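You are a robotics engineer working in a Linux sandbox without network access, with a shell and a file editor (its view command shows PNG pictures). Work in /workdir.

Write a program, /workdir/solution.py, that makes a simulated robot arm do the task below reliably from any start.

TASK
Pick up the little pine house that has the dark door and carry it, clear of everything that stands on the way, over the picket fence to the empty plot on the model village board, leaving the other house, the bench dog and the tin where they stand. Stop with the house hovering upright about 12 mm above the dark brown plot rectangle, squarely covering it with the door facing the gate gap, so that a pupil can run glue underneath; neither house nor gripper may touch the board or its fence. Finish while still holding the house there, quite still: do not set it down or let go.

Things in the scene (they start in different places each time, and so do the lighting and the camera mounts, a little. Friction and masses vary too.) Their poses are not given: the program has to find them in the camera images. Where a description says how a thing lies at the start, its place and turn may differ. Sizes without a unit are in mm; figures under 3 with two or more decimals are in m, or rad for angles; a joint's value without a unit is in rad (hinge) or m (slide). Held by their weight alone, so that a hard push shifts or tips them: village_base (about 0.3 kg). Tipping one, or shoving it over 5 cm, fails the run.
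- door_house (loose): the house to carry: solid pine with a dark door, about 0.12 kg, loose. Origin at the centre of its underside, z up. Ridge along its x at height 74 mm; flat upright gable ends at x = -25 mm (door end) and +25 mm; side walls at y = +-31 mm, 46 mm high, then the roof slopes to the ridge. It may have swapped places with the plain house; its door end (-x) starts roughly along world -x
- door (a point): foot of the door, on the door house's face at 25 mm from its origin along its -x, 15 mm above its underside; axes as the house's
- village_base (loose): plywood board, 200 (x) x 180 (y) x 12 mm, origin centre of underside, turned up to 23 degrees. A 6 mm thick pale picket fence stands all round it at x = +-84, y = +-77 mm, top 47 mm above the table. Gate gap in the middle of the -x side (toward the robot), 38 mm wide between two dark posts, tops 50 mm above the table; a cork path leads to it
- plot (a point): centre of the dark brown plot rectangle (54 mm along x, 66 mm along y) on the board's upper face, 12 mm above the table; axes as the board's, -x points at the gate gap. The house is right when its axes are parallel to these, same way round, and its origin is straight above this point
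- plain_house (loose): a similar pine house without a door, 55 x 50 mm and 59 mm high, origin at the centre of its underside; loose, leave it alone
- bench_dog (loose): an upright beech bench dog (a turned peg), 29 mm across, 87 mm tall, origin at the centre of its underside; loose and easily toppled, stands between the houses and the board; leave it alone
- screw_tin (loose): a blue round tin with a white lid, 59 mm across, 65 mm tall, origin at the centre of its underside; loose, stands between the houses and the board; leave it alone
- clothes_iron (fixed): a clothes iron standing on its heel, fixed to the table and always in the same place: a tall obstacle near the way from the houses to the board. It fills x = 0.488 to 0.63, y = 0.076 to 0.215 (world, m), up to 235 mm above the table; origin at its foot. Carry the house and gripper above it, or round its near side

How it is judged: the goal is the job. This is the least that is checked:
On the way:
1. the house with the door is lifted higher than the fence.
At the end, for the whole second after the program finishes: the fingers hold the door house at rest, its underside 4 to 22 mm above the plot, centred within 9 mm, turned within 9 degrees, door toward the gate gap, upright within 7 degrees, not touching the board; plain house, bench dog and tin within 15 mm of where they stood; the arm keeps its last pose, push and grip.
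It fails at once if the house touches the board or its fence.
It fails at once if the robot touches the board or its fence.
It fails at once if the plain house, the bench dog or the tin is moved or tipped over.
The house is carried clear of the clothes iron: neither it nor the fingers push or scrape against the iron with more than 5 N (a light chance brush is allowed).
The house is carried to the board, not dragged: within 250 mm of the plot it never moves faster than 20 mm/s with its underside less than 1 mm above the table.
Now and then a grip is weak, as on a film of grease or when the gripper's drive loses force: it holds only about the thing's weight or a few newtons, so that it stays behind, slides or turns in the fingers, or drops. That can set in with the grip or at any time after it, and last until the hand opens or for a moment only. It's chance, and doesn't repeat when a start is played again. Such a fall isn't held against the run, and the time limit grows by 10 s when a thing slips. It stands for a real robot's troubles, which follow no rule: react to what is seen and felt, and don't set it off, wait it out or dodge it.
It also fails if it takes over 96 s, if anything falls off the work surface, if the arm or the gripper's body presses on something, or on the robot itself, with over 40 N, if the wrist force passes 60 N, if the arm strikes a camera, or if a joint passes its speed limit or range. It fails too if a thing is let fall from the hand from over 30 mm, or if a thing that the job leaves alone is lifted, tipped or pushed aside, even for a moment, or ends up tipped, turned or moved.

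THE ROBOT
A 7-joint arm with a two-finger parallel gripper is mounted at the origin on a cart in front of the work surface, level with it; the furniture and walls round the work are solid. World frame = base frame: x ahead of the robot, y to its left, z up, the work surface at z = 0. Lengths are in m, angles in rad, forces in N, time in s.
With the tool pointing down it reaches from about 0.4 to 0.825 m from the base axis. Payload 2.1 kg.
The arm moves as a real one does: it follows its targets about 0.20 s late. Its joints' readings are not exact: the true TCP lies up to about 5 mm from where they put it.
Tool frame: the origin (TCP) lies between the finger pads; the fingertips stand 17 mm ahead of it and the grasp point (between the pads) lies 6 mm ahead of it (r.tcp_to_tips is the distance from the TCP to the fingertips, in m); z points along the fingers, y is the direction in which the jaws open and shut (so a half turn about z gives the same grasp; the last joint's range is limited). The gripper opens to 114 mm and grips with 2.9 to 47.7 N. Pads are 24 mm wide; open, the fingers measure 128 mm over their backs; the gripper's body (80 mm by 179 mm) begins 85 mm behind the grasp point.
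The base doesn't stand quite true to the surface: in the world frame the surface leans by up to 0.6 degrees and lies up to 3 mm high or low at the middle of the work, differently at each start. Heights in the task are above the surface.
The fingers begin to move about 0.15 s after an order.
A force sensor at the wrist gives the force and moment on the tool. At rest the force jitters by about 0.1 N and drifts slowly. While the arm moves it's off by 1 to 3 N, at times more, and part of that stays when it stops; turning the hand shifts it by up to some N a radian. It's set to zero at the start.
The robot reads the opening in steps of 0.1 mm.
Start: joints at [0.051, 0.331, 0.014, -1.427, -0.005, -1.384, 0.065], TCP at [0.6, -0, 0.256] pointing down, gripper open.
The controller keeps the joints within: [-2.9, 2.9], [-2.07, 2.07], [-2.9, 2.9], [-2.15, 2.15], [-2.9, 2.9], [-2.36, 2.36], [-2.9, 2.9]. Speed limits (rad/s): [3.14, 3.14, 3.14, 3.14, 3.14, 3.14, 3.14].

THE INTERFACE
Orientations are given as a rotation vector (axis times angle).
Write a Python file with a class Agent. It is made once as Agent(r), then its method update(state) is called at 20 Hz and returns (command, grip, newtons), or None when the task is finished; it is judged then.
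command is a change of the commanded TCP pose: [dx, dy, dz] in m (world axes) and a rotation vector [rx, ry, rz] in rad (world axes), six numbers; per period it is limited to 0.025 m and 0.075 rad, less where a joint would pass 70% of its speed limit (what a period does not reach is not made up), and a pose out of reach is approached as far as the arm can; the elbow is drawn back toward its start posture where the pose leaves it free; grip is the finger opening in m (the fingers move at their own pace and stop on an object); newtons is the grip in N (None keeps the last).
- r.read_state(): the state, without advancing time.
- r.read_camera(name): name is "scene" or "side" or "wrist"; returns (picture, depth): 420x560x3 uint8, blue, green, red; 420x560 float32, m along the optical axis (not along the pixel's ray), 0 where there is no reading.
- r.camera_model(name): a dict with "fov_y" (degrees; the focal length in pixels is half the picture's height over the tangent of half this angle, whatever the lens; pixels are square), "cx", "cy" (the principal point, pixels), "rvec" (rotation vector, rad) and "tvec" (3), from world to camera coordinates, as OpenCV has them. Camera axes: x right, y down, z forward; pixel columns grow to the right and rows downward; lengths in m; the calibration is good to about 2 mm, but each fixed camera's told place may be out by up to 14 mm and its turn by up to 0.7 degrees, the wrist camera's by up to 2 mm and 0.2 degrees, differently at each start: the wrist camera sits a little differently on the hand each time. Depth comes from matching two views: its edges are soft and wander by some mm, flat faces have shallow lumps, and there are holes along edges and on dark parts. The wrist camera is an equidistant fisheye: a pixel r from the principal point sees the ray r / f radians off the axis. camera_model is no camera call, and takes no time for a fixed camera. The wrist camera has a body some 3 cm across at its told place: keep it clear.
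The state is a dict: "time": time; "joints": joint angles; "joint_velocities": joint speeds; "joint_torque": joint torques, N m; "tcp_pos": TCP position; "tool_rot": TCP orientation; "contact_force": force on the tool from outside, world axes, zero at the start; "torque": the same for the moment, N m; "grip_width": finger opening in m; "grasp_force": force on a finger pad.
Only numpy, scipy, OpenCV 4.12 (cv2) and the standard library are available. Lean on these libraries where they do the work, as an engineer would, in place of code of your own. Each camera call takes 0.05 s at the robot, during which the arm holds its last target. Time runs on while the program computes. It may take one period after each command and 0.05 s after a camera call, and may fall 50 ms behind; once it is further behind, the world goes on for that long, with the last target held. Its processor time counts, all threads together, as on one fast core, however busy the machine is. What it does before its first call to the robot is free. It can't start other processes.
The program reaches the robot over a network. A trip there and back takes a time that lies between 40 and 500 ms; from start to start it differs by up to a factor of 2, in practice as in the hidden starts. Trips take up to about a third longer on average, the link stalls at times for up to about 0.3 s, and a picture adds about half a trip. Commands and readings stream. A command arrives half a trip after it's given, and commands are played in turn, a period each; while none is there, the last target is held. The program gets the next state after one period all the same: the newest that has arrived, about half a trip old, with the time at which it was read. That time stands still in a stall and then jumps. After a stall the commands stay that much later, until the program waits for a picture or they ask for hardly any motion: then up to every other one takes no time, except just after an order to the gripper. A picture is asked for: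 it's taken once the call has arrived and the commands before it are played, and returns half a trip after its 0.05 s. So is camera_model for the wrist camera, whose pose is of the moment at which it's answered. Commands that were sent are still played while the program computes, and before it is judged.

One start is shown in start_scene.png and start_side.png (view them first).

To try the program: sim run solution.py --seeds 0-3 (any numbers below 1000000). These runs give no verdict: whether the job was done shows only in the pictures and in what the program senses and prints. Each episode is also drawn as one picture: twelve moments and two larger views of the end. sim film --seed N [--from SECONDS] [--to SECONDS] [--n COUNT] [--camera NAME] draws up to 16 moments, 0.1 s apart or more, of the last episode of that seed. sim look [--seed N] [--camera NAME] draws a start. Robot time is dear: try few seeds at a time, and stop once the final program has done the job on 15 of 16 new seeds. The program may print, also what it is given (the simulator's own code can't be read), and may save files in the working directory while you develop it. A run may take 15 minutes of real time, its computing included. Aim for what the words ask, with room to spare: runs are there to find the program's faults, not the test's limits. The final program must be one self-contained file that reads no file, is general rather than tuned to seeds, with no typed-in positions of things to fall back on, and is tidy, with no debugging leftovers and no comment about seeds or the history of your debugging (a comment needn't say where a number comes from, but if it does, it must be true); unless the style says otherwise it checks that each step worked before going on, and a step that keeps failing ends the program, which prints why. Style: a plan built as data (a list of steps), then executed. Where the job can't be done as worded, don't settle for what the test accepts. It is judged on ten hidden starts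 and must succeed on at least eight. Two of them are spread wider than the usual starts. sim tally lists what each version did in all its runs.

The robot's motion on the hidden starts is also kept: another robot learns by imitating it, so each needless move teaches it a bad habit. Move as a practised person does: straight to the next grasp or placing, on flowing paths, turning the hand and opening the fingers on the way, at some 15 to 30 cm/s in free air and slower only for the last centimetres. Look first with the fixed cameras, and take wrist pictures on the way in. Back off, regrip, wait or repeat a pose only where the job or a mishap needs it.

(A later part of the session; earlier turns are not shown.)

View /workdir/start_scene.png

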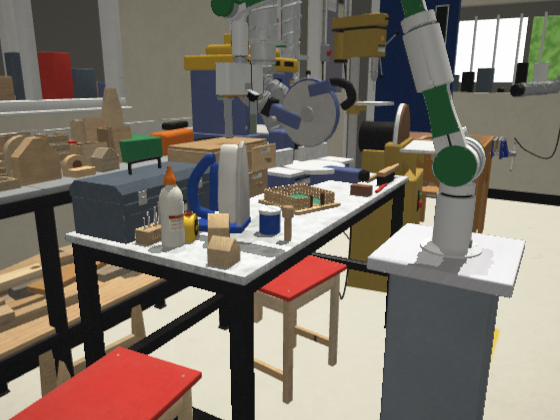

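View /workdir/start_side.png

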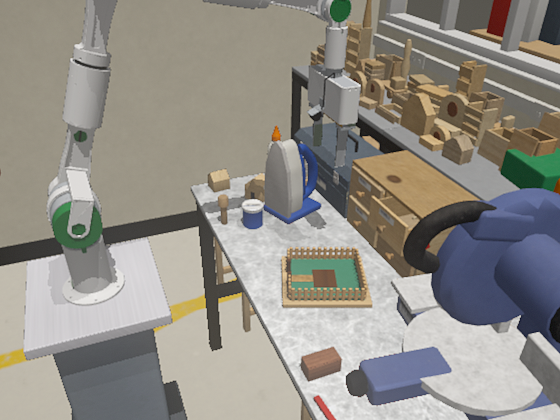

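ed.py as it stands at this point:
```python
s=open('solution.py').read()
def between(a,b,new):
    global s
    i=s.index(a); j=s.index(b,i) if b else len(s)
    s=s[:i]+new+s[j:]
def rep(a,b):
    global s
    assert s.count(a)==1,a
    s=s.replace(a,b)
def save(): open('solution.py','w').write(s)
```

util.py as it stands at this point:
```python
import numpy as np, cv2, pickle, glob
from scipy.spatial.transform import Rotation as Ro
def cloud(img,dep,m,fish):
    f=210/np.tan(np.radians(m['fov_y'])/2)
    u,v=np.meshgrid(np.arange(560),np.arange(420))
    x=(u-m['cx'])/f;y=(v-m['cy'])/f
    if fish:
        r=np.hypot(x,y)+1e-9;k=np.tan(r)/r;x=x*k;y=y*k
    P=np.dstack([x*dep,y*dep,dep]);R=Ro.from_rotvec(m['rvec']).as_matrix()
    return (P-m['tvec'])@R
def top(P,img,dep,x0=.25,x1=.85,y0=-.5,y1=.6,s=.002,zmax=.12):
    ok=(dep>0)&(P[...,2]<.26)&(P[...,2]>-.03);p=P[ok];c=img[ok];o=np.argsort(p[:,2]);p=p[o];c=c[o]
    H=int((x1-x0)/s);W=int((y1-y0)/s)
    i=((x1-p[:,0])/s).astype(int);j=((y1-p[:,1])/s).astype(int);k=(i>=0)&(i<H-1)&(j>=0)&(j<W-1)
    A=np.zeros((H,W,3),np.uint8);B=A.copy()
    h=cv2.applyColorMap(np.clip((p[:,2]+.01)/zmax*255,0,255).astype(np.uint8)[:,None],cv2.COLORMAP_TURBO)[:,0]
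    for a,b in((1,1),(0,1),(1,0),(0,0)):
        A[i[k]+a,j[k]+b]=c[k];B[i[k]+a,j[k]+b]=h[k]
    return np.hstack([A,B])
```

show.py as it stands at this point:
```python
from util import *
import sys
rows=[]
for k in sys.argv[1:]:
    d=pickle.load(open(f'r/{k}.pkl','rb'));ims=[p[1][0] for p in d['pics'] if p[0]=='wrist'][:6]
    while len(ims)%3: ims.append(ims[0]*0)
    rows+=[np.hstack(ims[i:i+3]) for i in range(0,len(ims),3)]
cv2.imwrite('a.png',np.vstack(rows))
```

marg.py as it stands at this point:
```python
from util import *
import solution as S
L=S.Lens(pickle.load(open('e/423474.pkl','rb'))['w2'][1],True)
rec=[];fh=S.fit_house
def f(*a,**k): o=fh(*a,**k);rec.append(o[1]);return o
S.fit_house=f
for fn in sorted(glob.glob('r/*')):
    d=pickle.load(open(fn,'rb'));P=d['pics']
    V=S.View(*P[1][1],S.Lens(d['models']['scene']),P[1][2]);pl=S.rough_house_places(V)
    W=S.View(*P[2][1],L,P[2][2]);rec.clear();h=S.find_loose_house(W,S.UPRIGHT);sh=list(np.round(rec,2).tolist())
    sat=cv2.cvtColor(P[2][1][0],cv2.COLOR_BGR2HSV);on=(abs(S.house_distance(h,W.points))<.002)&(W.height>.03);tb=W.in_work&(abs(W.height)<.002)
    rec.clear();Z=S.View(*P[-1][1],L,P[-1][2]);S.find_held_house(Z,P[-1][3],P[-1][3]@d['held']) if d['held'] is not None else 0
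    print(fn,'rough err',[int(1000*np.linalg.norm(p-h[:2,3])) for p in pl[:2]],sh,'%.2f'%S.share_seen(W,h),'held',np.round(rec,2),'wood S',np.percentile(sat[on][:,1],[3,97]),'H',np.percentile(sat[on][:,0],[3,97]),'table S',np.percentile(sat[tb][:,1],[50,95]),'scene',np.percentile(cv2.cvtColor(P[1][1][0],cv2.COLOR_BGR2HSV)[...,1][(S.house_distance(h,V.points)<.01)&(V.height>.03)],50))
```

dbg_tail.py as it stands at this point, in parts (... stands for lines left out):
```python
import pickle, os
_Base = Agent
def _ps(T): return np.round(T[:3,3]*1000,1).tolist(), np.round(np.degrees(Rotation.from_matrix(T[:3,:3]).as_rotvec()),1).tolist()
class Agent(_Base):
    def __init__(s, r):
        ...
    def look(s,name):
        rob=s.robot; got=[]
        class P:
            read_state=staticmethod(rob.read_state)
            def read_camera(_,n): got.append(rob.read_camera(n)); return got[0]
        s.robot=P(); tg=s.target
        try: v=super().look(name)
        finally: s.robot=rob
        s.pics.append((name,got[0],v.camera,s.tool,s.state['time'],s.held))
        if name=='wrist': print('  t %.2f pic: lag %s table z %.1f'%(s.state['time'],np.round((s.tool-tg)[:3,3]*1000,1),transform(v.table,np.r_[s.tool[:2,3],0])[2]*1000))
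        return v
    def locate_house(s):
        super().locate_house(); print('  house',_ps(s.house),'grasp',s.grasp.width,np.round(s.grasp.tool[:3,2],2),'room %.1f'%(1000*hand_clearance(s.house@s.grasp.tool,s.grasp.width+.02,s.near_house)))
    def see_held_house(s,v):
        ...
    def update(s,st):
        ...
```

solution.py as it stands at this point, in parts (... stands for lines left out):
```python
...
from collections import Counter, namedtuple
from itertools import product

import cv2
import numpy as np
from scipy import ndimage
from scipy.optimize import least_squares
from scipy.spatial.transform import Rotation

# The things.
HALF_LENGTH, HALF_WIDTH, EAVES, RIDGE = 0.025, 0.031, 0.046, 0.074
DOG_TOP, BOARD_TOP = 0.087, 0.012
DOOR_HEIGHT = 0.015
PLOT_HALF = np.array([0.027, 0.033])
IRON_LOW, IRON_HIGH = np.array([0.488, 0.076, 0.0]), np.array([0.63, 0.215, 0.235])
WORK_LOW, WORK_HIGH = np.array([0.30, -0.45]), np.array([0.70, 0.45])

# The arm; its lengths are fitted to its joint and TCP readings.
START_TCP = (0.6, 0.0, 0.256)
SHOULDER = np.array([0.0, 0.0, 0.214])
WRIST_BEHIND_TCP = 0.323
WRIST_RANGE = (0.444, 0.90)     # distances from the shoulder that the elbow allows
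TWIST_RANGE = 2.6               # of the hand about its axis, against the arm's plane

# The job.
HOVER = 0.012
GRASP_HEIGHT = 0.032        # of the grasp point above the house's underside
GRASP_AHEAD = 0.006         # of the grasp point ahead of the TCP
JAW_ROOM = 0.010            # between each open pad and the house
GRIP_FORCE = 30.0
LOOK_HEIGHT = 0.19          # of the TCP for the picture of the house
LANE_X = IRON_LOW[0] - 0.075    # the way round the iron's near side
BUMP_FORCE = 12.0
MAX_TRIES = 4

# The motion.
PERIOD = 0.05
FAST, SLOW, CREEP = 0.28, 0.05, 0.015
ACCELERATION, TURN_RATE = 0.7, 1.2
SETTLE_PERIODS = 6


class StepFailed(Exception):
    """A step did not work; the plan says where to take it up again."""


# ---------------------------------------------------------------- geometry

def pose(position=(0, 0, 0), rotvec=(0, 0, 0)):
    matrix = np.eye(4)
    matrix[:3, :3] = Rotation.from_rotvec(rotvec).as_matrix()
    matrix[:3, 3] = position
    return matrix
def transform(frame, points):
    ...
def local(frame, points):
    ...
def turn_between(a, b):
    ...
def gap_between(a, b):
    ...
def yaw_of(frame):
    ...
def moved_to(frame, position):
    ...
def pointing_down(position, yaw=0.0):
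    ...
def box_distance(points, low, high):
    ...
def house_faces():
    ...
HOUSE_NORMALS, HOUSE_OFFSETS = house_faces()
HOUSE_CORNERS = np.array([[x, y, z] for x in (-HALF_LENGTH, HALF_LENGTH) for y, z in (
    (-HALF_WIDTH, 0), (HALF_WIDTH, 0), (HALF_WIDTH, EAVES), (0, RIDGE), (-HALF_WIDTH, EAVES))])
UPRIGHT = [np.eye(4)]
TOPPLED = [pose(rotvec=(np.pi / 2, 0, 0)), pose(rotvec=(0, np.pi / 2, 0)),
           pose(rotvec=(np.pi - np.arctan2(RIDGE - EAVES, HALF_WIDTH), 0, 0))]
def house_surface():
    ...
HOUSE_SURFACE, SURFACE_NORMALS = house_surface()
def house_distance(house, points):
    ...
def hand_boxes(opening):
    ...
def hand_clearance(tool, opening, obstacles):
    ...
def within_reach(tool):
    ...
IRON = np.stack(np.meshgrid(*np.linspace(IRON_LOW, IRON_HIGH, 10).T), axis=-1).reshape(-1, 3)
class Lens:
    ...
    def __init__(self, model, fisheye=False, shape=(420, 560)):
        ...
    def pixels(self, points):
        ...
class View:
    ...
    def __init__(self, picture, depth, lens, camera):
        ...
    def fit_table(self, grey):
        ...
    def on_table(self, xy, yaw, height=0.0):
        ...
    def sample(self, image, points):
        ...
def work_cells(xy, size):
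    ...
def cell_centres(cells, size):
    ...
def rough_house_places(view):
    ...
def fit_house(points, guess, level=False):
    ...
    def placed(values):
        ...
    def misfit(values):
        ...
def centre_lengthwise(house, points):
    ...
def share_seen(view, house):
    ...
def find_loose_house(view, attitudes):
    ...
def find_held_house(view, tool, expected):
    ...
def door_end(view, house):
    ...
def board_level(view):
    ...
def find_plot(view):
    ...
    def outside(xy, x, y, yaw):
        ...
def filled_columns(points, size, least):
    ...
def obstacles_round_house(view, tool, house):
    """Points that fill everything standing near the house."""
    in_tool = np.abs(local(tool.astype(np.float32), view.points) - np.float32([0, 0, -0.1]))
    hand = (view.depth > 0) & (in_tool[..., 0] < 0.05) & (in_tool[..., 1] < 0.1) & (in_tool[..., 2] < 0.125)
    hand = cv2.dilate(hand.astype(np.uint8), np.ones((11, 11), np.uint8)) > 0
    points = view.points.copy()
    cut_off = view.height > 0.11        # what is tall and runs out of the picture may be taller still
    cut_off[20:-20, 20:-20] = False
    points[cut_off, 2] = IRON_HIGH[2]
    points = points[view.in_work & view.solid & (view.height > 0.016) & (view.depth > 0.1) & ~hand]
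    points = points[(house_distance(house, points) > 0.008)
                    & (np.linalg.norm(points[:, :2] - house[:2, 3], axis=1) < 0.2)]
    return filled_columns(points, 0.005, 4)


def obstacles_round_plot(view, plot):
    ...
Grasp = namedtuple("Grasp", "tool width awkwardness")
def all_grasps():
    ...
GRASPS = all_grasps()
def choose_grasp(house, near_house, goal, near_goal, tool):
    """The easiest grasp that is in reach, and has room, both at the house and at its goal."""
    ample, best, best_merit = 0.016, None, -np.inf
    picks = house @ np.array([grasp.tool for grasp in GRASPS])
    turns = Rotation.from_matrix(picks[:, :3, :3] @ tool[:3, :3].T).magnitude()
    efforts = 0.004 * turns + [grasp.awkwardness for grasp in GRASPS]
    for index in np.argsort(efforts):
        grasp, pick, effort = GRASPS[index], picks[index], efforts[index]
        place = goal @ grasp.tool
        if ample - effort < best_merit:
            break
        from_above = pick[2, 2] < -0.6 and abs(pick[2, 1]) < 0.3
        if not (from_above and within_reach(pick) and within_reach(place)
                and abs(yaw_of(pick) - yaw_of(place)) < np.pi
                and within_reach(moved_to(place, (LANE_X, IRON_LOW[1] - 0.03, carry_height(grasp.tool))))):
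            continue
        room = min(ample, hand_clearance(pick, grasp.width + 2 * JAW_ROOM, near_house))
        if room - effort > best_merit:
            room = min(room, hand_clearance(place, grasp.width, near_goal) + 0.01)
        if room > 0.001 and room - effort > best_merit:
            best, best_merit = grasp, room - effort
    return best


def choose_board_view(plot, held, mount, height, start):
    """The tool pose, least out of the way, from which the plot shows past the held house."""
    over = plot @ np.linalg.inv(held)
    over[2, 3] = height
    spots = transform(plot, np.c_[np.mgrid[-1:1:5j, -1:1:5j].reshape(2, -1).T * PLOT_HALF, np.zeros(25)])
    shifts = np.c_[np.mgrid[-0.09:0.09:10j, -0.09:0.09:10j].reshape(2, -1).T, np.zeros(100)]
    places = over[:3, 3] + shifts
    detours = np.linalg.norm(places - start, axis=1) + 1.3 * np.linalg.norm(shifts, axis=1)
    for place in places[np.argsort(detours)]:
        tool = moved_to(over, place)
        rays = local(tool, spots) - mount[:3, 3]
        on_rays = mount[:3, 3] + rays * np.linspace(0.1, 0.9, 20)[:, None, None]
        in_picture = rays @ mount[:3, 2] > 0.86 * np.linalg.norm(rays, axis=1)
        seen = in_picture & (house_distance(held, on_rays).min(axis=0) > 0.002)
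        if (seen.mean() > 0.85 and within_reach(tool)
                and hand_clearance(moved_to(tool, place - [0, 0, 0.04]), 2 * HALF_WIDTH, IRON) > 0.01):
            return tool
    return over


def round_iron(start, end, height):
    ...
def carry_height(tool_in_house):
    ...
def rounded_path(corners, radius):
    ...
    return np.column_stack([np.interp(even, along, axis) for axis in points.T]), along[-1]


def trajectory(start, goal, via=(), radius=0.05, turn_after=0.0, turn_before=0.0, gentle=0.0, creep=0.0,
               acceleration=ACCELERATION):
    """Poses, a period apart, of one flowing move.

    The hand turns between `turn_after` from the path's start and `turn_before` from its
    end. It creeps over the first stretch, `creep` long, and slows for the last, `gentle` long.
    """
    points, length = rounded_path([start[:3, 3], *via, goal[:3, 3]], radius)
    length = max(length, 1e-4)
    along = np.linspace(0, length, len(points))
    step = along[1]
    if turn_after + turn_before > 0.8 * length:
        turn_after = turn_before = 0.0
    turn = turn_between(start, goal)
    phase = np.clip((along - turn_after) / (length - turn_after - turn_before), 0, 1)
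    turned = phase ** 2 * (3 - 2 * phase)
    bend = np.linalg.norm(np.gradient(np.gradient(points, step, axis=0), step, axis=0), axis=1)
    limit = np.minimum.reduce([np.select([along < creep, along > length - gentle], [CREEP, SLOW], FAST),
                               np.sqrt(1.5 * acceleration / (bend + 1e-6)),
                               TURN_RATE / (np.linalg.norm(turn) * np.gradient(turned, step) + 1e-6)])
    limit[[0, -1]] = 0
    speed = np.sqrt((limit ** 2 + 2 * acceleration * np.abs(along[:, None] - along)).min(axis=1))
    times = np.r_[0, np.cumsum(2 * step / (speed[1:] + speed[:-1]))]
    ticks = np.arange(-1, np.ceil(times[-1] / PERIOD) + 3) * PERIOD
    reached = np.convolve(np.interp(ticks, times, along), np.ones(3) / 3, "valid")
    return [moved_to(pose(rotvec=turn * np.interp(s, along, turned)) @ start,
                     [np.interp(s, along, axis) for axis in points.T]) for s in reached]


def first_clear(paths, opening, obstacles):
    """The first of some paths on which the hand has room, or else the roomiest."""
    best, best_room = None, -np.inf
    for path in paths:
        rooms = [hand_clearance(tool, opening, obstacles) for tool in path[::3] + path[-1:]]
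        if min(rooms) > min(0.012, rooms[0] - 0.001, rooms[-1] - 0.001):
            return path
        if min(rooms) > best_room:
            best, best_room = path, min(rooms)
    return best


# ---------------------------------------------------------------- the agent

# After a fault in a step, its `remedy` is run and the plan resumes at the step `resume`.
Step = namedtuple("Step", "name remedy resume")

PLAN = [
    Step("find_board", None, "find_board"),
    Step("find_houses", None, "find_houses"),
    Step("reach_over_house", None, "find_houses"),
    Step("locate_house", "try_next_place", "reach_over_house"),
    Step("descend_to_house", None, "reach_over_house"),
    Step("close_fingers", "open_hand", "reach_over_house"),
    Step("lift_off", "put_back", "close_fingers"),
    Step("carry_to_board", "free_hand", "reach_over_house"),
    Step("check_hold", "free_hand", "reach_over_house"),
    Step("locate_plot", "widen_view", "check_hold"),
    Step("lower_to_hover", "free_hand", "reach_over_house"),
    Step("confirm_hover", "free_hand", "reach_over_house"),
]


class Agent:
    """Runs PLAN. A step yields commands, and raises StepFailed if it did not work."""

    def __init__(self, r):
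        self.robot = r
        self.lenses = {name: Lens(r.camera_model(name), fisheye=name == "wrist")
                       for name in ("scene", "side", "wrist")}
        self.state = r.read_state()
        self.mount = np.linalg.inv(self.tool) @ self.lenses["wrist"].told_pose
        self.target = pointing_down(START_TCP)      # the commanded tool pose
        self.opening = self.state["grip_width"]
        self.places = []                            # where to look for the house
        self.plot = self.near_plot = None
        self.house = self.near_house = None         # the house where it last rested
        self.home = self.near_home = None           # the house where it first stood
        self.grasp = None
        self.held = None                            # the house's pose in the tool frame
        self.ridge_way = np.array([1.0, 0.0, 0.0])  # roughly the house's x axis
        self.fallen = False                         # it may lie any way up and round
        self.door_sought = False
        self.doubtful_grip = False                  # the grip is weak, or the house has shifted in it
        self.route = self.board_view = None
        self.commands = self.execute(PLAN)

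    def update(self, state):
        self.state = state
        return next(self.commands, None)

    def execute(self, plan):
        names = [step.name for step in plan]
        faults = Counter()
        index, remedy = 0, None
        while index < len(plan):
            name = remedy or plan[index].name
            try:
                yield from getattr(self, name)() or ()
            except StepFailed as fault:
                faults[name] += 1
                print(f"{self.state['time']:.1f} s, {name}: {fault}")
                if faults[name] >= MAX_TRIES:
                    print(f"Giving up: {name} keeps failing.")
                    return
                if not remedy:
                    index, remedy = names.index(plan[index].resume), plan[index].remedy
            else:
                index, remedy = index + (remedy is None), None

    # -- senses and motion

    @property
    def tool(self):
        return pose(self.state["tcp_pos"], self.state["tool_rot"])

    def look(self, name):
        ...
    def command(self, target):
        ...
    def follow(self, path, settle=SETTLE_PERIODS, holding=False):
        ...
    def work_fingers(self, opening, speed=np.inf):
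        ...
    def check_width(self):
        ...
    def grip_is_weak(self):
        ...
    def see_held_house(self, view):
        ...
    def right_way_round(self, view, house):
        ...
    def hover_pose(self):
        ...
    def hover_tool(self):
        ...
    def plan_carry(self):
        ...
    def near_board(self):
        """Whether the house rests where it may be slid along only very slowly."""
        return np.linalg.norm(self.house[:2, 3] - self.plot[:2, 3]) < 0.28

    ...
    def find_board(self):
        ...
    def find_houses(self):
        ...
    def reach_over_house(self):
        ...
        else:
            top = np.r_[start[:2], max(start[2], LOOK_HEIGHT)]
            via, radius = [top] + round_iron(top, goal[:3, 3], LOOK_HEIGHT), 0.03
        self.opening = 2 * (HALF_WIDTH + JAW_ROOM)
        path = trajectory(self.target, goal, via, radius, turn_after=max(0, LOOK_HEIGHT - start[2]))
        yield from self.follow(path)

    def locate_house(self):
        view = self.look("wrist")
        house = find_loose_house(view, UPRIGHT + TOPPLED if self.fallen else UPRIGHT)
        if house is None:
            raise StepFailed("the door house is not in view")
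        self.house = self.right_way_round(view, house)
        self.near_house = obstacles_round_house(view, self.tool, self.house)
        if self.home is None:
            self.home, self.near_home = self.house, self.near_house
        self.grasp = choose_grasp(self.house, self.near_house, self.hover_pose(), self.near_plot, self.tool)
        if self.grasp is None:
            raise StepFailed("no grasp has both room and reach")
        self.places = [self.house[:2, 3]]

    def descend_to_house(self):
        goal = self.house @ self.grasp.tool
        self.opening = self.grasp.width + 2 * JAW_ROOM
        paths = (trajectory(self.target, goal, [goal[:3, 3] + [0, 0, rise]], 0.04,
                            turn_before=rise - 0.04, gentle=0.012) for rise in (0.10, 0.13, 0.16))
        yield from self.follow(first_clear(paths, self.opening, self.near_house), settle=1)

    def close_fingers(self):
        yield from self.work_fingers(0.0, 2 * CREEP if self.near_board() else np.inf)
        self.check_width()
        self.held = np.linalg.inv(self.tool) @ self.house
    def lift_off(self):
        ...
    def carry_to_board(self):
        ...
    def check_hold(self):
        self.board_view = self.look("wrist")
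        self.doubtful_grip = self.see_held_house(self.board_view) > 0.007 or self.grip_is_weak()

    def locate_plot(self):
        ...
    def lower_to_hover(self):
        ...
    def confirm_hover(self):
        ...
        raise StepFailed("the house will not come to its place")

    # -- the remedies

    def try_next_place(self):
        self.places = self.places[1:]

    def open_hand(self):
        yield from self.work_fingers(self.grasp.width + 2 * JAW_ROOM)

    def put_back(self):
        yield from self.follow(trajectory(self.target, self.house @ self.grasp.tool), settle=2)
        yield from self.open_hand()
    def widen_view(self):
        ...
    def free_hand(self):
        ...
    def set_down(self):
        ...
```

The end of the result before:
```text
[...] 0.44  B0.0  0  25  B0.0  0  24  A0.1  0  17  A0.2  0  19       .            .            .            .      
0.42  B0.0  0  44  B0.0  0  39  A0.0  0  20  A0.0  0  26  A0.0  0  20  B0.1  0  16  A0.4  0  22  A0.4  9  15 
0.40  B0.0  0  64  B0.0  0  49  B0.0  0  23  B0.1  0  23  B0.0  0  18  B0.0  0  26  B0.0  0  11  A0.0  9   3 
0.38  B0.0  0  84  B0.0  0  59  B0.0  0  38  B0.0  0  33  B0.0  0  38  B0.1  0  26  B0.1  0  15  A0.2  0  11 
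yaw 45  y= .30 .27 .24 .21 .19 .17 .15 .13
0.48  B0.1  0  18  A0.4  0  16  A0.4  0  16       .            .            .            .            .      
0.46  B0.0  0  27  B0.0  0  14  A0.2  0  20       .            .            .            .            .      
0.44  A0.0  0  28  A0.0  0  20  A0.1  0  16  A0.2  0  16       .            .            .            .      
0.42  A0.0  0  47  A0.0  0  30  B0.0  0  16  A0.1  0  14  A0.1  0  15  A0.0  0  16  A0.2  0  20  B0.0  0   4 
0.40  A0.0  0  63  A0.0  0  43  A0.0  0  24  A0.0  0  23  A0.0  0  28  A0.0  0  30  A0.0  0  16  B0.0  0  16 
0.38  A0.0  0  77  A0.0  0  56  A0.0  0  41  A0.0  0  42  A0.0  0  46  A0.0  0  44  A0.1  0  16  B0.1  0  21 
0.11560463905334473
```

```bash
cd /workdir; cat > edit5.py <<'E'
from ed import *
import ed
rep("TWIST_RANGE = 2.6 ","TWIST_RANGE = 2.55")
rep("MAX_TRIES = 4","MAX_TRIES = 5")
rep("BUMP_FORCE =","LEAST_ROOM = 0.005          # between the hand and its surroundings at a grasp\nNO_DRAG_RANGE = 0.28        # round the plot, with a margin for its rough place\nBUMP_FORCE =")
rep("self.plot[:2, 3]) < 0.28","self.plot[:2, 3]) < NO_DRAG_RANGE")
rep("axis=1) < 0.2)]","axis=1) < 0.25)]")
rep("if room > 0.001 and","if room > LEAST_ROOM and")
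rep('''        if not (from_above and within_reach(pick) and within_reach(place)
                and abs(yaw_of(pick) - yaw_of(place)) < np.pi
                and within_reach(moved_to(place, (LANE_X, IRON_LOW[1] - 0.03, carry_height(grasp.tool))))):
            continue
''','''        if not (from_above and within_reach(pick) and within_reach(place)
                and abs(yaw_of(pick) - yaw_of(place)) < 2.8):
            continue
        corners = round_iron(pick[:3, 3], place[:3, 3], carry_height(grasp.tool))
        if not all(within_reach(moved_to(place, corner)) for corner in corners):
            continue
''')
rep('''def choose_board_view(''','''def open_ground(view, house, plot):
    """Upright poses for the house on bare table away from the plot, the nearest first."""
    disc = np.c_[np.mgrid[-1:1:9j, -1:1:9j].reshape(2, -1).T * 0.048, np.zeros(81)]
    disc = disc[np.linalg.norm(disc, axis=1) < 0.049]
    bare = (view.depth > 0) & (np.abs(view.height) < 0.005)
    spots = house[:2, 3] + np.mgrid[-0.12:0.12:13j, -0.16:0.16:17j].reshape(2, -1).T
    spots = spots[np.linalg.norm(spots - plot[:2, 3], axis=1) > NO_DRAG_RANGE]
    discs = transform(view.table, np.c_[spots, np.zeros(len(spots))][:, None] + disc)
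    spots = spots[view.sample(bare, discs).mean(axis=1) > 0.93]
    spots = spots[np.argsort(np.linalg.norm(spots - house[:2, 3], axis=1))][:12]
    yaws = sorted([yaw_of(house), 0.0, 0.6, -0.6, 1.2, -1.2], key=lambda yaw: abs(yaw - yaw_of(house)))
    return [view.on_table(spot, yaw) for yaw in yaws for spot in spots]


def choose_board_view(''')
rep('''    Step("descend_to_house",''','''    Step("plan_grasp", "move_to_open_ground", "reach_over_house"),
    Step("descend_to_house",''')
between("    def locate_house","    def descend_to_house",'''    def locate_house(self):
        self.view = self.look("wrist")
        house = find_loose_house(self.view, UPRIGHT + TOPPLED if self.fallen else UPRIGHT)
        if house is None:
            raise StepFailed("the door house is not in view")
        self.house = self.right_way_round(self.view, house)
        if abs(house[1, 3] - self.tool[1, 3]) > 0.06:
            self.places.insert(1, house[:2, 3])
            raise StepFailed("the house is too far aside to see what stands round it")
        self.near_house = obstacles_round_house(self.view, self.tool, self.house)
        self.places = [house[:2, 3]]
        if self.home is None:
            self.home, self.near_home = self.house, self.near_house

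    def plan_grasp(self):
        self.grasp = choose_grasp(self.house, self.near_house, self.hover_pose(), self.near_plot, self.tool)
        if self.grasp is None:
            raise StepFailed("no grasp has room and reach both here and at the plot")

''')
ed.s=ed.s.replace("self.board_view","self.view")
rep("        self.route = self.view = None\n","        self.view = None                            # the latest wrist picture\n        self.route = None                           # the rest of the carry\n")
rep("# the house where it first stood","# a free place to set it down")
rep('''    def open_hand(self):''','''    def move_to_open_ground(self):
        """Set the house down upright on bare table, where it can be grasped as the plot needs."""
        for spot in open_ground(self.view, self.house, self.plot):
            if house_distance(spot, self.near_house).min() < 0.015:
                continue
            grasp = choose_grasp(self.house, self.near_house, spot, self.near_house, self.tool)
            if grasp and choose_grasp(spot, self.near_house, self.hover_pose(), self.near_plot, self.tool):
                break
        else:
            raise Stuck("no grasp takes the house to the plot, nor to a better place on the table")
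        self.grasp, self.home, self.near_home = grasp, spot, self.near_house
        try:
            yield from self.descend_to_house()
            yield from self.close_fingers()
        except StepFailed as fault:
            print(f"Shifting the house: {fault}")
            yield from self.open_hand()
        else:
            yield from self.set_down()

    def open_hand(self):''')
rep('''# ---------------------------------------------------------------- geometry''','''class Stuck(Exception):
    """There is no way left to do the job."""


# ---------------------------------------------------------------- geometry''')
between("        index, remedy = 0, None","    # -- senses",'''        index, remedy = 0, None
        while index < len(plan):
            name = remedy or plan[index].name
            try:
                yield from getattr(self, name)() or ()
            except StepFailed as fault:
                faults[name] += 1
                print(f"{self.state['time']:.1f} s, {name}: {fault}")
                if faults[name] >= MAX_TRIES:
                    print(f"Giving up: {name} keeps failing.")
                    return
                if remedy:      # a remedy that fails may have left the house in the hand
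                    remedy = "free_hand"
                else:
                    index, remedy = names.index(plan[index].resume), plan[index].remedy
            except Stuck as reason:
                print(f"Giving up: {reason}.")
                return
            else:
                index, remedy = index + (remedy is None), None

''')
save()
E
python3 edit5.py; cat solution.py dbg_tail.py > dbg.py; sed -i 's/def locate_house(s):/def plan_grasp(s):/; s/super().locate_house()/super().plan_grasp()/' dbg.py dbg_tail.py
cat > off.py <<'E'
from util import *
import solution as S,sys,time
np.set_printoptions(precision=3,suppress=True,linewidth=200)
L=S.Lens(pickle.load(open('e/423474.pkl','rb'))['w2'][1],True)
for fn in sorted(glob.glob('r/*')):
  d=pickle.load(open(fn,'rb'));P=d['pics']
  Vs=S.View(*P[0][1],S.Lens(d['models']['side']),P[0][2]);plot=S.find_plot(Vs);npl=S.obstacles_round_plot(Vs,plot);hv=plot@S.pose((0,0,.012))
  for i in [2]+([4] if '397686' in fn else []):
    W=S.View(*P[i][1],L,P[i][2]);h=S.find_loose_house(W,S.UPRIGHT+S.TOPPLED)
    if h[0,0]<0:h=h@S.pose(rotvec=(0,0,np.pi))
    t=time.time();ob=S.obstacles_round_house(W,P[i][3],h);g=S.choose_grasp(h,ob,hv,npl,P[i][3]);t=time.time()-t
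    sp=S.open_ground(W,h,plot)
    print(fn,h[:3,3],'%.0f'%np.degrees(S.yaw_of(h)),g and (g.width,g.tool[:3,2],g.tool[:3,3],round(S.hand_clearance(h@g.tool,g.width+.02,ob)*1000)),len(sp)//6,'%.2f'%t)
    if g is None:
      t=time.time()
      for s in sp:
        g=S.house_distance(s,ob).min()>=.015 and S.choose_grasp(h,ob,s,ob,P[i][3])
        if g and S.choose_grasp(s,ob,hv,npl,P[i][3]): print('   via',s[:3,3],S.yaw_of(s),g.tool[:3].ravel(),S.hand_clearance(h@g.tool,g.width+.02,ob),S.hand_clearance(s@g.tool,g.width+.02,ob));break
      print('   t',time.time()-t)
E
python3 off.py
```

```text
r/387693.pkl [0.484 0.249 0.004] 41 (0.05, array([-0.   , -0.389, -0.921]), array([-0.   ,  0.011,  0.05 ]), 15) 12 0.06
r/389339.pkl [0.484 0.33  0.008] -34 (0.062, array([ 0., -0., -1.]), array([0.   , 0.   , 0.038]), 16) 12 0.01
r/392037.pkl [0.366 0.292 0.004] -9 (0.062, array([ 0., -0., -1.]), array([0.   , 0.   , 0.038]), 67) 12 0.01
r/392688.pkl [0.423 0.278 0.007] -13 (0.062, array([ 0., -0., -1.]), array([0.   , 0.   , 0.038]), 34) 12 0.01
r/394141.pkl [0.493 0.325 0.008] -14 (0.062, array([ 0.199, -0.   , -0.98 ]), array([-0.01 ,  0.   ,  0.038]), 15) 12 0.02
r/397686.pkl [0.436 0.244 0.007] -8 (0.062, array([ 0., -0., -1.]), array([0.   , 0.   , 0.038]), 20) 11 0.01
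r/397686.pkl [0.464 0.229 0.032] -54 None 12 0.02
   t 0.12524628639221191
r/402197.pkl [0.442 0.34  0.008] 6 (0.062, array([ 0., -0., -1.]), array([0.   , 0.   , 0.038]), 19) 12 0.02
r/405706.pkl [0.429 0.232 0.005] -4 (0.062, array([ 0., -0., -1.]), array([0.   , 0.   , 0.038]), 19) 12 0.01
r/410087.pkl [0.4   0.324 0.002] 29 (0.062, array([ 0., -0., -1.]), array([0.   , 0.   , 0.038]), 44) 12 0.01
r/410292.pkl [0.471 0.239 0.009] -2 (0.05, array([ 0., -0., -1.]), array([-0.   ,  0.   ,  0.038]), 13) 9 0.03
r/410347.pkl [0.395 0.282 0.001] -37 (0.062, array([ 0., -0., -1.]), array([0.   , 0.   , 0.038]), 16) 12 0.01
r/411516.pkl [0.416 0.158 0.006] -15 None 12 0.09
   via [0.456 0.218 0.005] -0.26932424991908516 [-1.     0.     0.    -0.     0.     1.     0.    -0.     0.     0.    -1.     0.038] 0.01394367739970459 0.010260341516016569
   t 0.05736708641052246
r/411543.pkl [0.376 0.299 0.007] 22 (0.062, array([ 0., -0., -1.]), array([0.   , 0.   , 0.038]), 47) 12 0.01
r/412510.pkl [0.479 0.32  0.001] -4 (0.062, array([ 0.199, -0.   , -0.98 ]), array([-0.001,  0.   ,  0.038]), 21) 12 0.02
r/413599.pkl [0.486 0.271 0.005] 25 (0.062, array([ 0.199, -0.   , -0.98 ]), array([-0.001,  0.   ,  0.038]), 6) 12 0.05
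r/414106.pkl [0.406 0.344 0.006] 6 (0.062, array([ 0., -0., -1.]), array([0.   , 0.   , 0.038]), 41) 12 0.01
r/415122.pkl [0.456 0.22  0.005] -40 (0.062, array([ 0.199, -0.   , -0.98 ]), array([-0.01 ,  0.   ,  0.038]), 17) 12 0.03
r/420861.pkl [0.483 0.341 0.007] 11 (0.062, array([ 0.199, -0.   , -0.98 ]), array([-0.001,  0.   ,  0.038]), 15) 12 0.02
r/423474.pkl [0.393 0.22  0.004] -6 (0.062, array([ 0., -0., -1.]), array([0.   , 0.   , 0.038]), 21) 6 0.01
r/423839.pkl [0.438 0.254 0.008] -10 (0.062, array([ 0., -0., -1.]), array([0.   , 0.   , 0.038]), 20) 8 0.02
r/429500.pkl [0.43  0.338 0.008] -5 (0.062, array([ 0., -0., -1.]), array([0.009, 0.   , 0.038]), 14) 12 0.01
r/434038.pkl [0.491 0.341 0.006] 30 (0.062, array([ 0.199, -0.   , -0.98 ]), array([-0.001,  0.   ,  0.038]), 15) 12 0.02
r/439578.pkl [0.404 0.21  0.008] 8 (0.062, array([ 0., -0., -1.]), array([0.   , 0.   , 0.038]), 30) 12 0.01
r/439825.pkl [0.426 0.161 0.008] 4 (0.05, array([ 0.   , -0.565, -0.825]), array([-0.   ,  0.003,  0.037]), 17) 12 0.07
```

```bash
cd /workdir; cat > edit6.py <<'E'
from ed import *
rep('''    if turn_after + turn_before > 0.8 * length:
        turn_after = turn_before = 0.0
''','''    turn_after, turn_before = min(turn_after, 0.85 * length), min(turn_before, 0.85 * length)
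''')
rep('''    The hand turns between `turn_after` from the path's start and `turn_before` from its
    end. It creeps''','''    The hand turns only beyond `turn_after` from the path's start, or up to `turn_before` from
    its end. It creeps''')
rep('''                if remedy:      # a remedy that fails may have left the house in the hand
                    remedy = "free_hand"
                else:
                    index, remedy = names.index(plan[index].resume), plan[index].remedy
''','''                failed = ANY_REMEDY if remedy else plan[index]
                index, remedy = names.index(failed.resume), failed.remedy
''')
rep('''    Step("confirm_hover", "free_hand", "reach_over_house"),
]
''','''    Step("confirm_hover", "free_hand", "reach_over_house"),
]
ANY_REMEDY = Step("any remedy", "free_hand", "reach_over_house")    # for a fault in a remedy
''')
between("def open_ground","def choose_board_view",'''def open_ground(view, house, near_house, plot):
    """Upright poses on bare table, away from the plot and from tall things, the nearest first."""
    disc = np.c_[np.mgrid[-1:1:9j, -1:1:9j].reshape(2, -1).T * 0.048, np.zeros(81)]
    disc = disc[np.linalg.norm(disc, axis=1) < 0.049]
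    spots = house[:2, 3] + np.mgrid[-0.12:0.12:13j, -0.16:0.16:17j].reshape(2, -1).T
    discs = transform(view.table, np.c_[spots, np.zeros(len(spots))][:, None] + disc)
    bare = view.sample((view.depth > 0) & (np.abs(view.height) < 0.005), discs).mean(axis=1) > 0.93
    tall = near_house[near_house[:, 2] > DOG_TOP + 0.025, :2]
    spots = spots[bare & (np.linalg.norm(spots - plot[:2, 3], axis=1) > NO_DRAG_RANGE)
                  & (cdist(spots, tall).min(axis=1, initial=1.0) > 0.10)]
    spots = spots[np.argsort(np.linalg.norm(spots - house[:2, 3], axis=1))][:12]
    yaws = sorted([yaw_of(house), 0.0, 0.6, -0.6, 1.2, -1.2], key=lambda yaw: abs(yaw - yaw_of(house)))
    poses = [view.on_table(spot, yaw) for yaw in yaws for spot in spots]
    return [spot for spot in poses if house_distance(spot, near_house).min() > 0.015]


''')
rep('''self.house, self.plot):
            if house_distance(spot, self.near_house).min() < 0.015:
                continue
''','''self.house, self.near_house, self.plot):
''')
rep("from scipy.spatial.transform","from scipy.spatial.distance import cdist\nfrom scipy.spatial.transform")
save()
E
python3 edit6.py; sed -i 's/open_ground(W,h,plot)/open_ground(W,h,ob,plot)/' off.py; python3 off.py | grep -A2 None; cat solution.py dbg_tail.py > dbg.py; sim run dbg.py --seeds 104 | tee o2.txt;  python3 show.py 411516
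```

View /workdir/a.png

```text
r/397686.pkl [0.464 0.229 0.032] -54 None 10 0.02
   t 0.1491084098815918
r/402197.pkl [0.442 0.34  0.008] 6 (0.062, array([ 0., -0., -1.]), array([0.   , 0.   , 0.038]), 19) 0 0.01
--
r/411516.pkl [0.416 0.158 0.006] -15 None 9 0.09
   via [0.416 0.238 0.005] -0.26932424991908516 [-1.     0.     0.    -0.     0.     1.     0.    -0.     0.     0.    -1.     0.038] 0.01394367739970459 0.032194570061755065
   t 0.034047842025756836
seed 104: ran (31.71 s, 0.2 s of it while the program computed)
  peaks (forces smoothed over 0.04 s; joint_speed as a share of its limit): {'wrist_N': 7.75, 'joint_speed': 0.39}
  printed:
    key 411516
      t 4.73 pic: lag [-0.  -0.2 -0.6] table z 4.7
    4.7 s, plan_grasp: no grasp has room and reach both here and at the plot
      t 12.90 pic: lag [ 0.1 -0.  -0.4] table z 6.0
      t 20.17 pic: lag [ 0.4  0.5 -0.2] table z 5.1
      house ([414.2, 235.3, 5.9], [0.1, 0.0, -15.9]) grasp 0.062 [ 0. -0. -1.] room 17.6
      t 26.13 pic: lag [ 0.6  0.4 -1. ] table z 3.6
      in hand change 2.5 ([2.1, 1.0, 0.4], [0.1, 0.2, 0.1]) F 30.0 w 61.8 house/plot ([-17.1, 26.9, 127.1], [0.1, 0.2, 0.2]) level 11.0
      t 28.54 pic: lag [ 0.2  0.6 -0.6] table z 3.0
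      in hand change 0.3 ([-0.1, -0.1, -0.0], [-0.0, -0.1, 0.1]) F 30.0 w 61.8 house/plot ([-0.1, 0.5, 11.4], [-0.0, -0.1, 0.2]) level -0.8
    The house hovers 11.4 mm above the plot, 0.5 mm off centre and 0.3 degrees off square.
      after grip: min F 0.0, width range 20.2
seed 104 drawn, picture: /workdir/pics/film_54_104.png
1 run
```

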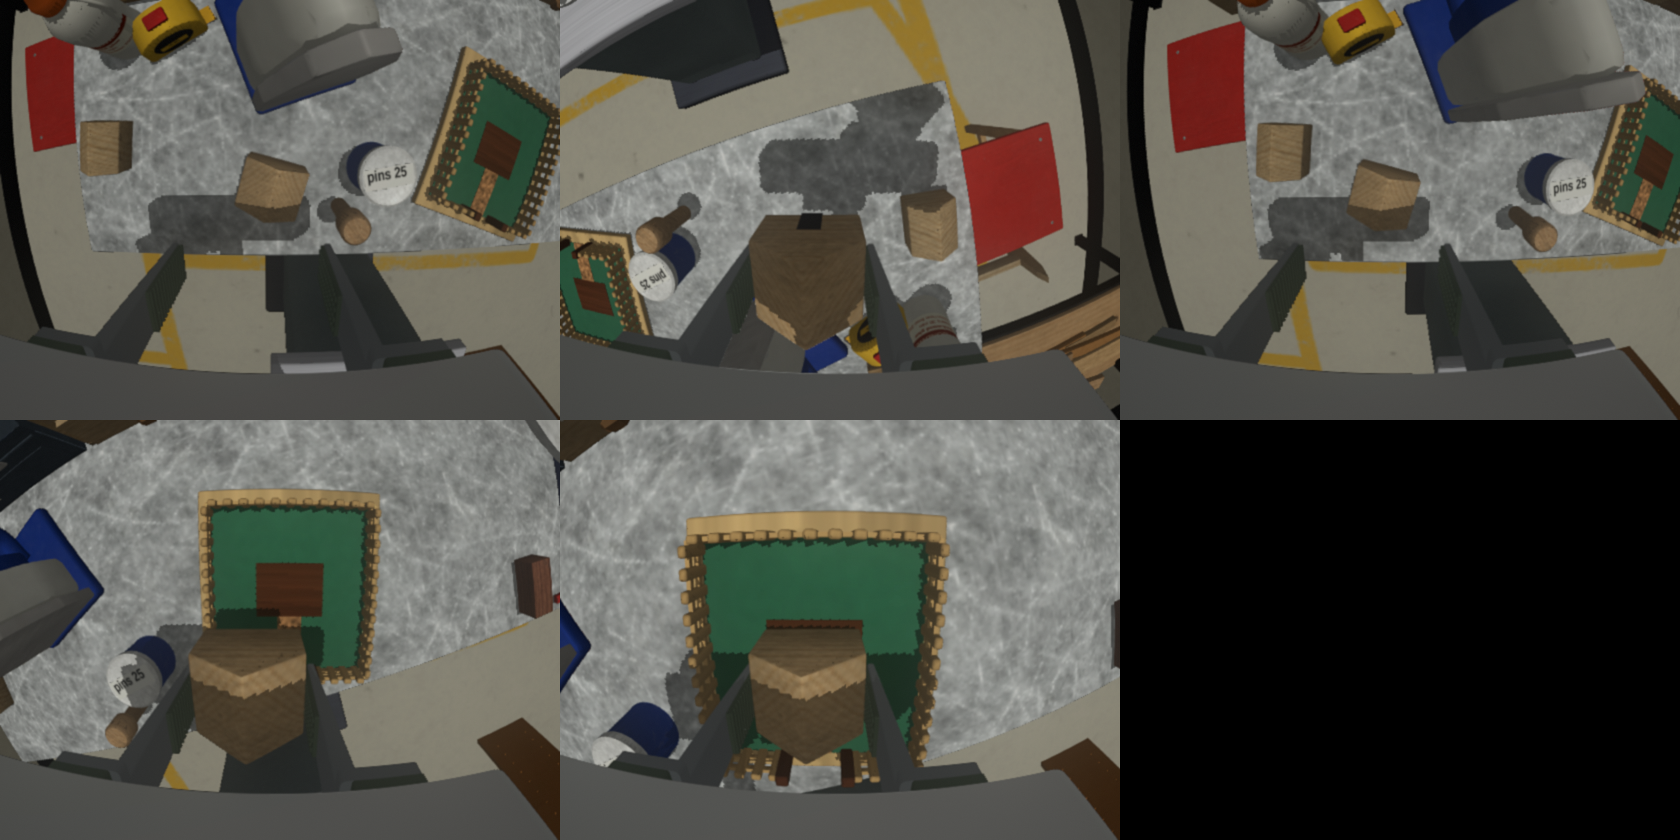

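```bash
cd /workdir; python3 - <<'E'
from util import *
d=pickle.load(open('r/411516.pkl','rb'))
for st,T,o in d['log']:
    if np.linalg.norm(st['contact_force'])>4.5: print(round(st['time'],2),(st['tcp_pos']*1e3).round(),st['contact_force'].round(1),round(st['grip_width']*1e3,1),round(st['grasp_force']))
J=np.array([l[0]['joints'] for l in d['log']]);print(J.min(0).round(2),J.max(0).round(2))
E
awk 'length>115' solution.py; wc -l solution.py; sed -n '/^# -* the agent/,$p' solution.py
```

```text
12.03 [413. 214. 171.] [-4.2  2.2 -0.3] 61.8 30
22.77 [414. 236.  44.] [-0.7  0.2  4.8] 61.8 30
22.82 [414. 236.  44.] [-0.7  0.4  5.4] 61.8 30
22.87 [414. 236.  44.] [-0.8  0.4  6. ] 61.8 30
22.92 [414. 236.  44.] [-0.8  0.3  6.2] 61.8 30
22.97 [414. 236.  44.] [-1.   0.2  6.8] 61.8 30
23.02 [414. 236.  44.] [-0.7  0.4  6.6] 61.8 30
23.07 [414. 236.  44.] [-0.8  0.4  6.9] 61.8 30
23.12 [414. 236.  44.] [-0.7  0.6  7.2] 61.8 30
23.17 [414. 236.  44.] [-0.9  0.3  7.6] 61.8 30
23.22 [415. 235.  44.] [-1.   0.2  7.9] 61.8 30
23.27 [415. 235.  44.] [-0.9  0.3  8.1] 61.8 30
23.32 [415. 235.  44.] [-0.6  0.1  6.2] 61.8 30
[ 0.05  0.01 -0.4  -2.08 -0.   -1.39 -2.45] [ 0.81  0.33  0.07 -1.43  0.11 -0.81  0.83]
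958 solution.py
# ---------------------------------------------------------------- the agent

# After a fault in a step, its `remedy` is run and the plan resumes at the step `resume`.
Step = namedtuple("Step", "name remedy resume")

PLAN = [
    Step("find_board", None, "find_board"),
    Step("find_houses", None, "find_houses"),
    Step("reach_over_house", None, "find_houses"),
    Step("locate_house", "try_next_place", "reach_over_house"),
    Step("plan_grasp", "move_to_open_ground", "reach_over_house"),
    Step("descend_to_house", None, "reach_over_house"),
    Step("close_fingers", "open_hand", "reach_over_house"),
    Step("lift_off", "put_back", "close_fingers"),
    Step("carry_to_board", "free_hand", "reach_over_house"),
    Step("check_hold", "free_hand", "reach_over_house"),
    Step("locate_plot", "widen_view", "check_hold"),
    Step("lower_to_hover", "free_hand", "reach_over_house"),
    Step("confirm_hover", "free_hand", "reach_over_house"),
]
ANY_REMEDY = Step("any remedy", "free_hand", "reach_over_house")    # for a fault in a remedy


class Agent:
    """Runs PLAN. A step yields commands, and raises StepFailed if it did not work."""

    def __init__(self, r):
        self.robot = r
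        self.lenses = {name: Lens(r.camera_model(name), fisheye=name == "wrist")
                       for name in ("scene", "side", "wrist")}
        self.state = r.read_state()
        self.mount = np.linalg.inv(self.tool) @ self.lenses["wrist"].told_pose
        self.target = pointing_down(START_TCP)      # the commanded tool pose
        self.opening = self.state["grip_width"]
        self.places = []                            # where to look for the house
        self.plot = self.near_plot = None
        self.house = self.near_house = None         # the house where it last rested
        self.home = self.near_home = None           # a free place to set it down
        self.grasp = None
        self.held = None                            # the house's pose in the tool frame
        self.ridge_way = np.array([1.0, 0.0, 0.0])  # roughly the house's x axis
        self.fallen = False                         # it may lie any way up and round
        self.door_sought = False
        self.doubtful_grip = False                  # the grip is weak, or the house has shifted in it
        self.view = None                            # the latest wrist picture
        self.route = None                           # the rest of the carry
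        self.commands = self.execute(PLAN)

    def update(self, state):
        self.state = state
        return next(self.commands, None)

    def execute(self, plan):
        names = [step.name for step in plan]
        faults = Counter()
        index, remedy = 0, None
        while index < len(plan):
            name = remedy or plan[index].name
            try:
                yield from getattr(self, name)() or ()
            except StepFailed as fault:
                faults[name] += 1
                print(f"{self.state['time']:.1f} s, {name}: {fault}")
                if faults[name] >= MAX_TRIES:
                    print(f"Giving up: {name} keeps failing.")
                    return
                failed = ANY_REMEDY if remedy else plan[index]
                index, remedy = names.index(failed.resume), failed.remedy
            except Stuck as reason:
                print(f"Giving up: {reason}.")
                return
            else:
                index, remedy = index + (remedy is None), None

    # -- senses and motion

    @property
    def tool(self):
        return pose(self.state["tcp_pos"], self.state["tool_rot"])

    def look(self, name):
        lens = self.lenses[name]
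        if name != "wrist":
            return View(*self.robot.read_camera(name), lens, lens.told_pose)
        for _ in range(2):                          # a second picture if the arm was still moving
            picture, depth = self.robot.read_camera(name)
            self.state = self.robot.read_state()
            distance, angle = gap_between(self.tool, self.target)
            if distance < 0.0035 and angle < 0.03:
                break
        else:                                       # some commanded motion was never made
            self.target = self.tool
        return View(picture, depth, lens, self.tool @ self.mount)

    def command(self, target):
        change = np.r_[target[:3, 3] - self.target[:3, 3], turn_between(self.target, target)]
        self.target = target
        return change, self.opening, GRIP_FORCE

    def follow(self, path, settle=SETTLE_PERIODS, holding=False):
        """Play a path, watching for bumps and for the loss of the house."""
        force = np.array(self.state["contact_force"])
        for target in path + path[-1:] * settle:
            if np.linalg.norm(self.state["contact_force"] - force) > BUMP_FORCE:
                yield from map(self.command, trajectory(self.target, pose((0, 0, 0.005)) @ self.tool))
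                raise StepFailed("the hand has bumped into something")
            if holding:
                self.check_width()
            yield self.command(target)

    def work_fingers(self, opening, speed=np.inf):
        """Move the fingers and wait until they rest at the opening or on the house."""
        widths, self.opening = [], min(self.opening, self.state["grip_width"])
        for _ in range(80):
            self.opening += np.clip(opening - self.opening, -speed * PERIOD, speed * PERIOD)
            yield self.command(self.target)
            widths.append(self.state["grip_width"])
            steady = len(widths) > 2 and np.ptp(widths[-3:]) < 0.0004
            pressing = opening < widths[-1] and self.state["grasp_force"] > 0.3
            if abs(widths[-1] - opening) < 0.002 or (steady and pressing):
                break
        self.opening = opening

    def check_width(self):
        if abs(self.state["grip_width"] - self.grasp.width) > 0.005:
            raise StepFailed("the house is not squarely between the fingers")

    def grip_is_weak(self):
        return self.state["grasp_force"] < 0.3 * GRIP_FORCE

    def see_held_house(self, view):
        """Update the house's pose in the hand; return how far any of its corners has moved."""
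        self.check_width()
        house = find_held_house(view, self.tool, self.tool @ self.held)
        if house is None:
            raise StepFailed("the house does not show between the fingers")
        before, self.held = self.held, np.linalg.inv(self.tool) @ house
        return np.linalg.norm(transform(self.held, HOUSE_CORNERS) - transform(before, HOUSE_CORNERS), axis=1).max()

    def right_way_round(self, view, house):
        """Settle which end is the door's: as it lay before or, after a fall, as it shows."""
        half_turn = pose(rotvec=(0, 0, np.pi))
        if house[:3, 0] @ self.ridge_way < 0:
            house = house @ half_turn
        if self.fallen and np.any(np.array(gap_between(house, self.house)) > (0.02, 0.4)):
            end = door_end(view, house)
            if end == 0 and not self.door_sought:
                self.door_sought = True
                aside = np.copysign(0.11, self.tool[1, 3] - house[1, 3])
                self.places.insert(1, house[:2, 3] + [0, aside])
                raise StepFailed("neither gable of the fallen house shows")
            if end > 0:
                house = house @ half_turn
        self.ridge_way = house[:3, 0]
        return house

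    def hover_pose(self):
        return self.plot @ pose((0, 0, HOVER))

    def hover_tool(self):
        """The tool pose that puts the house, as it is held, over the plot."""
        tool = self.hover_pose() @ np.linalg.inv(self.held)
        askew = gap_between(np.linalg.inv(self.held), self.grasp.tool)[1]
        if askew > 0.1 and (askew > 0.5 or not within_reach(tool)
                            or hand_clearance(tool, self.grasp.width, self.near_plot) < 0):
            raise StepFailed("the house has turned too far in the fingers")
        return tool

    def plan_carry(self):
        """The path up, round the iron and on to where the plot can be seen."""
        height = carry_height(np.linalg.inv(self.held))
        top = np.r_[self.target[:2, 3], height]
        corners = [top] + round_iron(top, self.plot[:3, 3], height)
        goal = choose_board_view(self.plot, self.held, self.mount, height, corners[-1])
        corners = [top] + round_iron(top, goal[:3, 3], height)
        paths = (trajectory(self.target, goal, corners, radius, turn_after=height - self.target[2, 3],
                            creep=0.003 if self.near_board() else 0.0) for radius in (0.06, 0.035, 0.015))
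        return first_clear(paths, self.grasp.width, self.near_house)

    def near_board(self):
        """Whether the house rests where it may be slid along only very slowly."""
        return np.linalg.norm(self.house[:2, 3] - self.plot[:2, 3]) < NO_DRAG_RANGE

    # -- the steps

    def find_board(self):
        view = self.look("side")
        self.plot = find_plot(view)
        self.near_plot = obstacles_round_plot(view, self.plot)

    def find_houses(self):
        self.places = rough_house_places(self.look("scene"))

    def reach_over_house(self):
        if not self.places:
            raise StepFailed("there is nowhere left to look for the house")
        x, y = self.places[0]
        start = self.target[:3, 3]
        goal = pointing_down((min(x - 0.01, LANE_X + 0.01), y, LOOK_HEIGHT))
        while goal[0, 3] < LANE_X and not within_reach(goal):
            goal[0, 3] += 0.01
        if start[2] > IRON_HIGH[2] and start[0] > IRON_LOW[0]:
            via, radius = [np.array([LANE_X + 0.04, IRON_LOW[1], IRON_HIGH[2] + 0.06])], 0.2
        else:
            top = np.r_[start[:2], max(start[2], LOOK_HEIGHT)]
            via, radius = [top] + round_iron(top, goal[:3, 3], LOOK_HEIGHT), 0.03
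        self.opening = 2 * (HALF_WIDTH + JAW_ROOM)
        path = trajectory(self.target, goal, via, radius, turn_after=max(0, LOOK_HEIGHT - start[2]))
        yield from self.follow(path)

    def locate_house(self):
        self.view = self.look("wrist")
        house = find_loose_house(self.view, UPRIGHT + TOPPLED if self.fallen else UPRIGHT)
        if house is None:
            raise StepFailed("the door house is not in view")
        self.house = self.right_way_round(self.view, house)
        if abs(house[1, 3] - self.tool[1, 3]) > 0.06:
            self.places.insert(1, house[:2, 3])
            raise StepFailed("the house is too far aside to see what stands round it")
        self.near_house = obstacles_round_house(self.view, self.tool, self.house)
        self.places = [house[:2, 3]]
        if self.home is None:
            self.home, self.near_home = self.house, self.near_house

    def plan_grasp(self):
        self.grasp = choose_grasp(self.house, self.near_house, self.hover_pose(), self.near_plot, self.tool)
        if self.grasp is None:
            raise StepFailed("no grasp has room and reach both here and at the plot")

    def descend_to_house(self):
        goal = self.house @ self.grasp.tool
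        self.opening = self.grasp.width + 2 * JAW_ROOM
        paths = (trajectory(self.target, goal, [goal[:3, 3] + [0, 0, rise]], 0.04,
                            turn_before=rise - 0.04, gentle=0.012) for rise in (0.10, 0.13, 0.16))
        yield from self.follow(first_clear(paths, self.opening, self.near_house), settle=1)

    def close_fingers(self):
        yield from self.work_fingers(0.0, 2 * CREEP if self.near_board() else np.inf)
        self.check_width()
        self.held = np.linalg.inv(self.tool) @ self.house

    def lift_off(self):
        """Play the start of the carry, while the house can still be put straight back."""
        self.route, low = self.plan_carry(), self.target[2, 3] + 0.015
        while self.route[0][2, 3] < low:
            if self.grip_is_weak():
                raise StepFailed("the grip is weak")
            yield self.command(self.route.pop(0))

    def carry_to_board(self):
        yield from self.follow(self.route, holding=True)

    def check_hold(self):
        self.view = self.look("wrist")
        self.doubtful_grip = self.see_held_house(self.view) > 0.007 or self.grip_is_weak()

    def locate_plot(self):
        self.plot = find_plot(self.view)

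    def lower_to_hover(self):
        goal = self.hover_tool()
        path = trajectory(self.target, goal, [goal[:3, 3] + [0, 0, 0.08]], turn_before=0.04, gentle=0.012,
                          acceleration=ACCELERATION / 4 if self.doubtful_grip else ACCELERATION)
        yield from self.follow(path, holding=True)

    def confirm_hover(self):
        """See that the house is in place and no longer shifting in the fingers; mend it if not."""
        shifts = 0
        for _ in range(MAX_TRIES):
            shifted = self.see_held_house(self.look("wrist")) > 0.002
            distance, angle = gap_between(self.tool @ self.held, self.hover_pose())
            in_place = distance < 0.004 and angle < 0.05
            shifts += shifted
            if shifts > 1:
                raise StepFailed("the house keeps sliding in the fingers")
            if in_place and not shifted:
                offset = 1000 * local(self.plot, (self.tool @ self.held)[:3, 3])
                print(f"The house hovers {offset[2]:.1f} mm above the plot, {np.hypot(*offset[:2]):.1f} mm "
                      f"off centre and {np.degrees(angle):.1f} degrees off square.")
                return
            if not in_place:
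                path = trajectory(self.target, self.hover_tool(), acceleration=ACCELERATION / 4)
                yield from self.follow(path, holding=True)
        raise StepFailed("the house will not come to its place")

    # -- the remedies

    def try_next_place(self):
        self.places = self.places[1:]

    def move_to_open_ground(self):
        """Set the house down upright on bare table, where it can be grasped as the plot needs."""
        for spot in open_ground(self.view, self.house, self.near_house, self.plot):
            grasp = choose_grasp(self.house, self.near_house, spot, self.near_house, self.tool)
            if grasp and choose_grasp(spot, self.near_house, self.hover_pose(), self.near_plot, self.tool):
                break
        else:
            raise Stuck("no grasp takes the house to the plot, nor to a better place on the table")
        self.grasp, self.home, self.near_home = grasp, spot, self.near_house
        try:
            yield from self.descend_to_house()
            yield from self.close_fingers()
        except StepFailed as fault:
            print(f"Shifting the house: {fault}")
            yield from self.open_hand()
        else:
            yield from self.set_down()

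    def open_hand(self):
        yield from self.work_fingers(self.grasp.width + 2 * JAW_ROOM)

    def put_back(self):
        yield from self.follow(trajectory(self.target, self.house @ self.grasp.tool), settle=2)
        yield from self.open_hand()

    def widen_view(self):
        yield from self.follow(trajectory(self.target, pose((0, 0, 0.04)) @ self.target), holding=True)

    def free_hand(self):
        """Get ready to grasp anew: note where the house was lost, or else set it down."""
        where = self.tool
        if self.state["grip_width"] < self.grasp.width - 0.005:
            yield from self.work_fingers(0.0)
        self.fallen = True
        if self.state["grip_width"] > 0.01:
            yield from self.set_down()
        else:
            self.places = [where[:2, 3], self.house[:2, 3]]
            self.ridge_way, self.door_sought = (where @ self.held)[:3, 0], False

    def set_down(self):
        """Carry the house back to where it stood, lower it to the table and open the hand."""
        self.grasp = self.grasp._replace(width=self.state["grip_width"])
        goal = self.home @ np.linalg.inv(self.held)
        if not within_reach(goal) or hand_clearance(goal, self.grasp.width + 2 * JAW_ROOM, self.near_home) < 0.003:
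            goal = self.home @ self.grasp.tool
        height = max(carry_height(np.linalg.inv(self.held)), carry_height(self.grasp.tool))
        top, above = np.r_[self.target[:2, 3], height], np.r_[goal[:2, 3], height]
        path = trajectory(self.target, moved_to(goal, above), [top] + round_iron(top, above, height), 0.03,
                          turn_after=max(0, height - self.target[2, 3]), acceleration=ACCELERATION / 2)
        yield from self.follow(path, holding=True)
        house = find_held_house(self.look("wrist"), self.tool, self.tool @ self.held)
        if house is not None:
            self.held = np.linalg.inv(self.tool) @ house
        goal[2, 3] += 0.002 - local(self.home, transform(goal @ self.held, HOUSE_CORNERS))[:, 2].min()
        path = trajectory(self.target, goal, gentle=0.02, acceleration=ACCELERATION / 2)
        yield from self.follow(path, holding=True)
        yield from self.open_hand()
        self.house, self.ridge_way, self.places = self.home, self.home[:3, 0], [self.home[:2, 3]]
```

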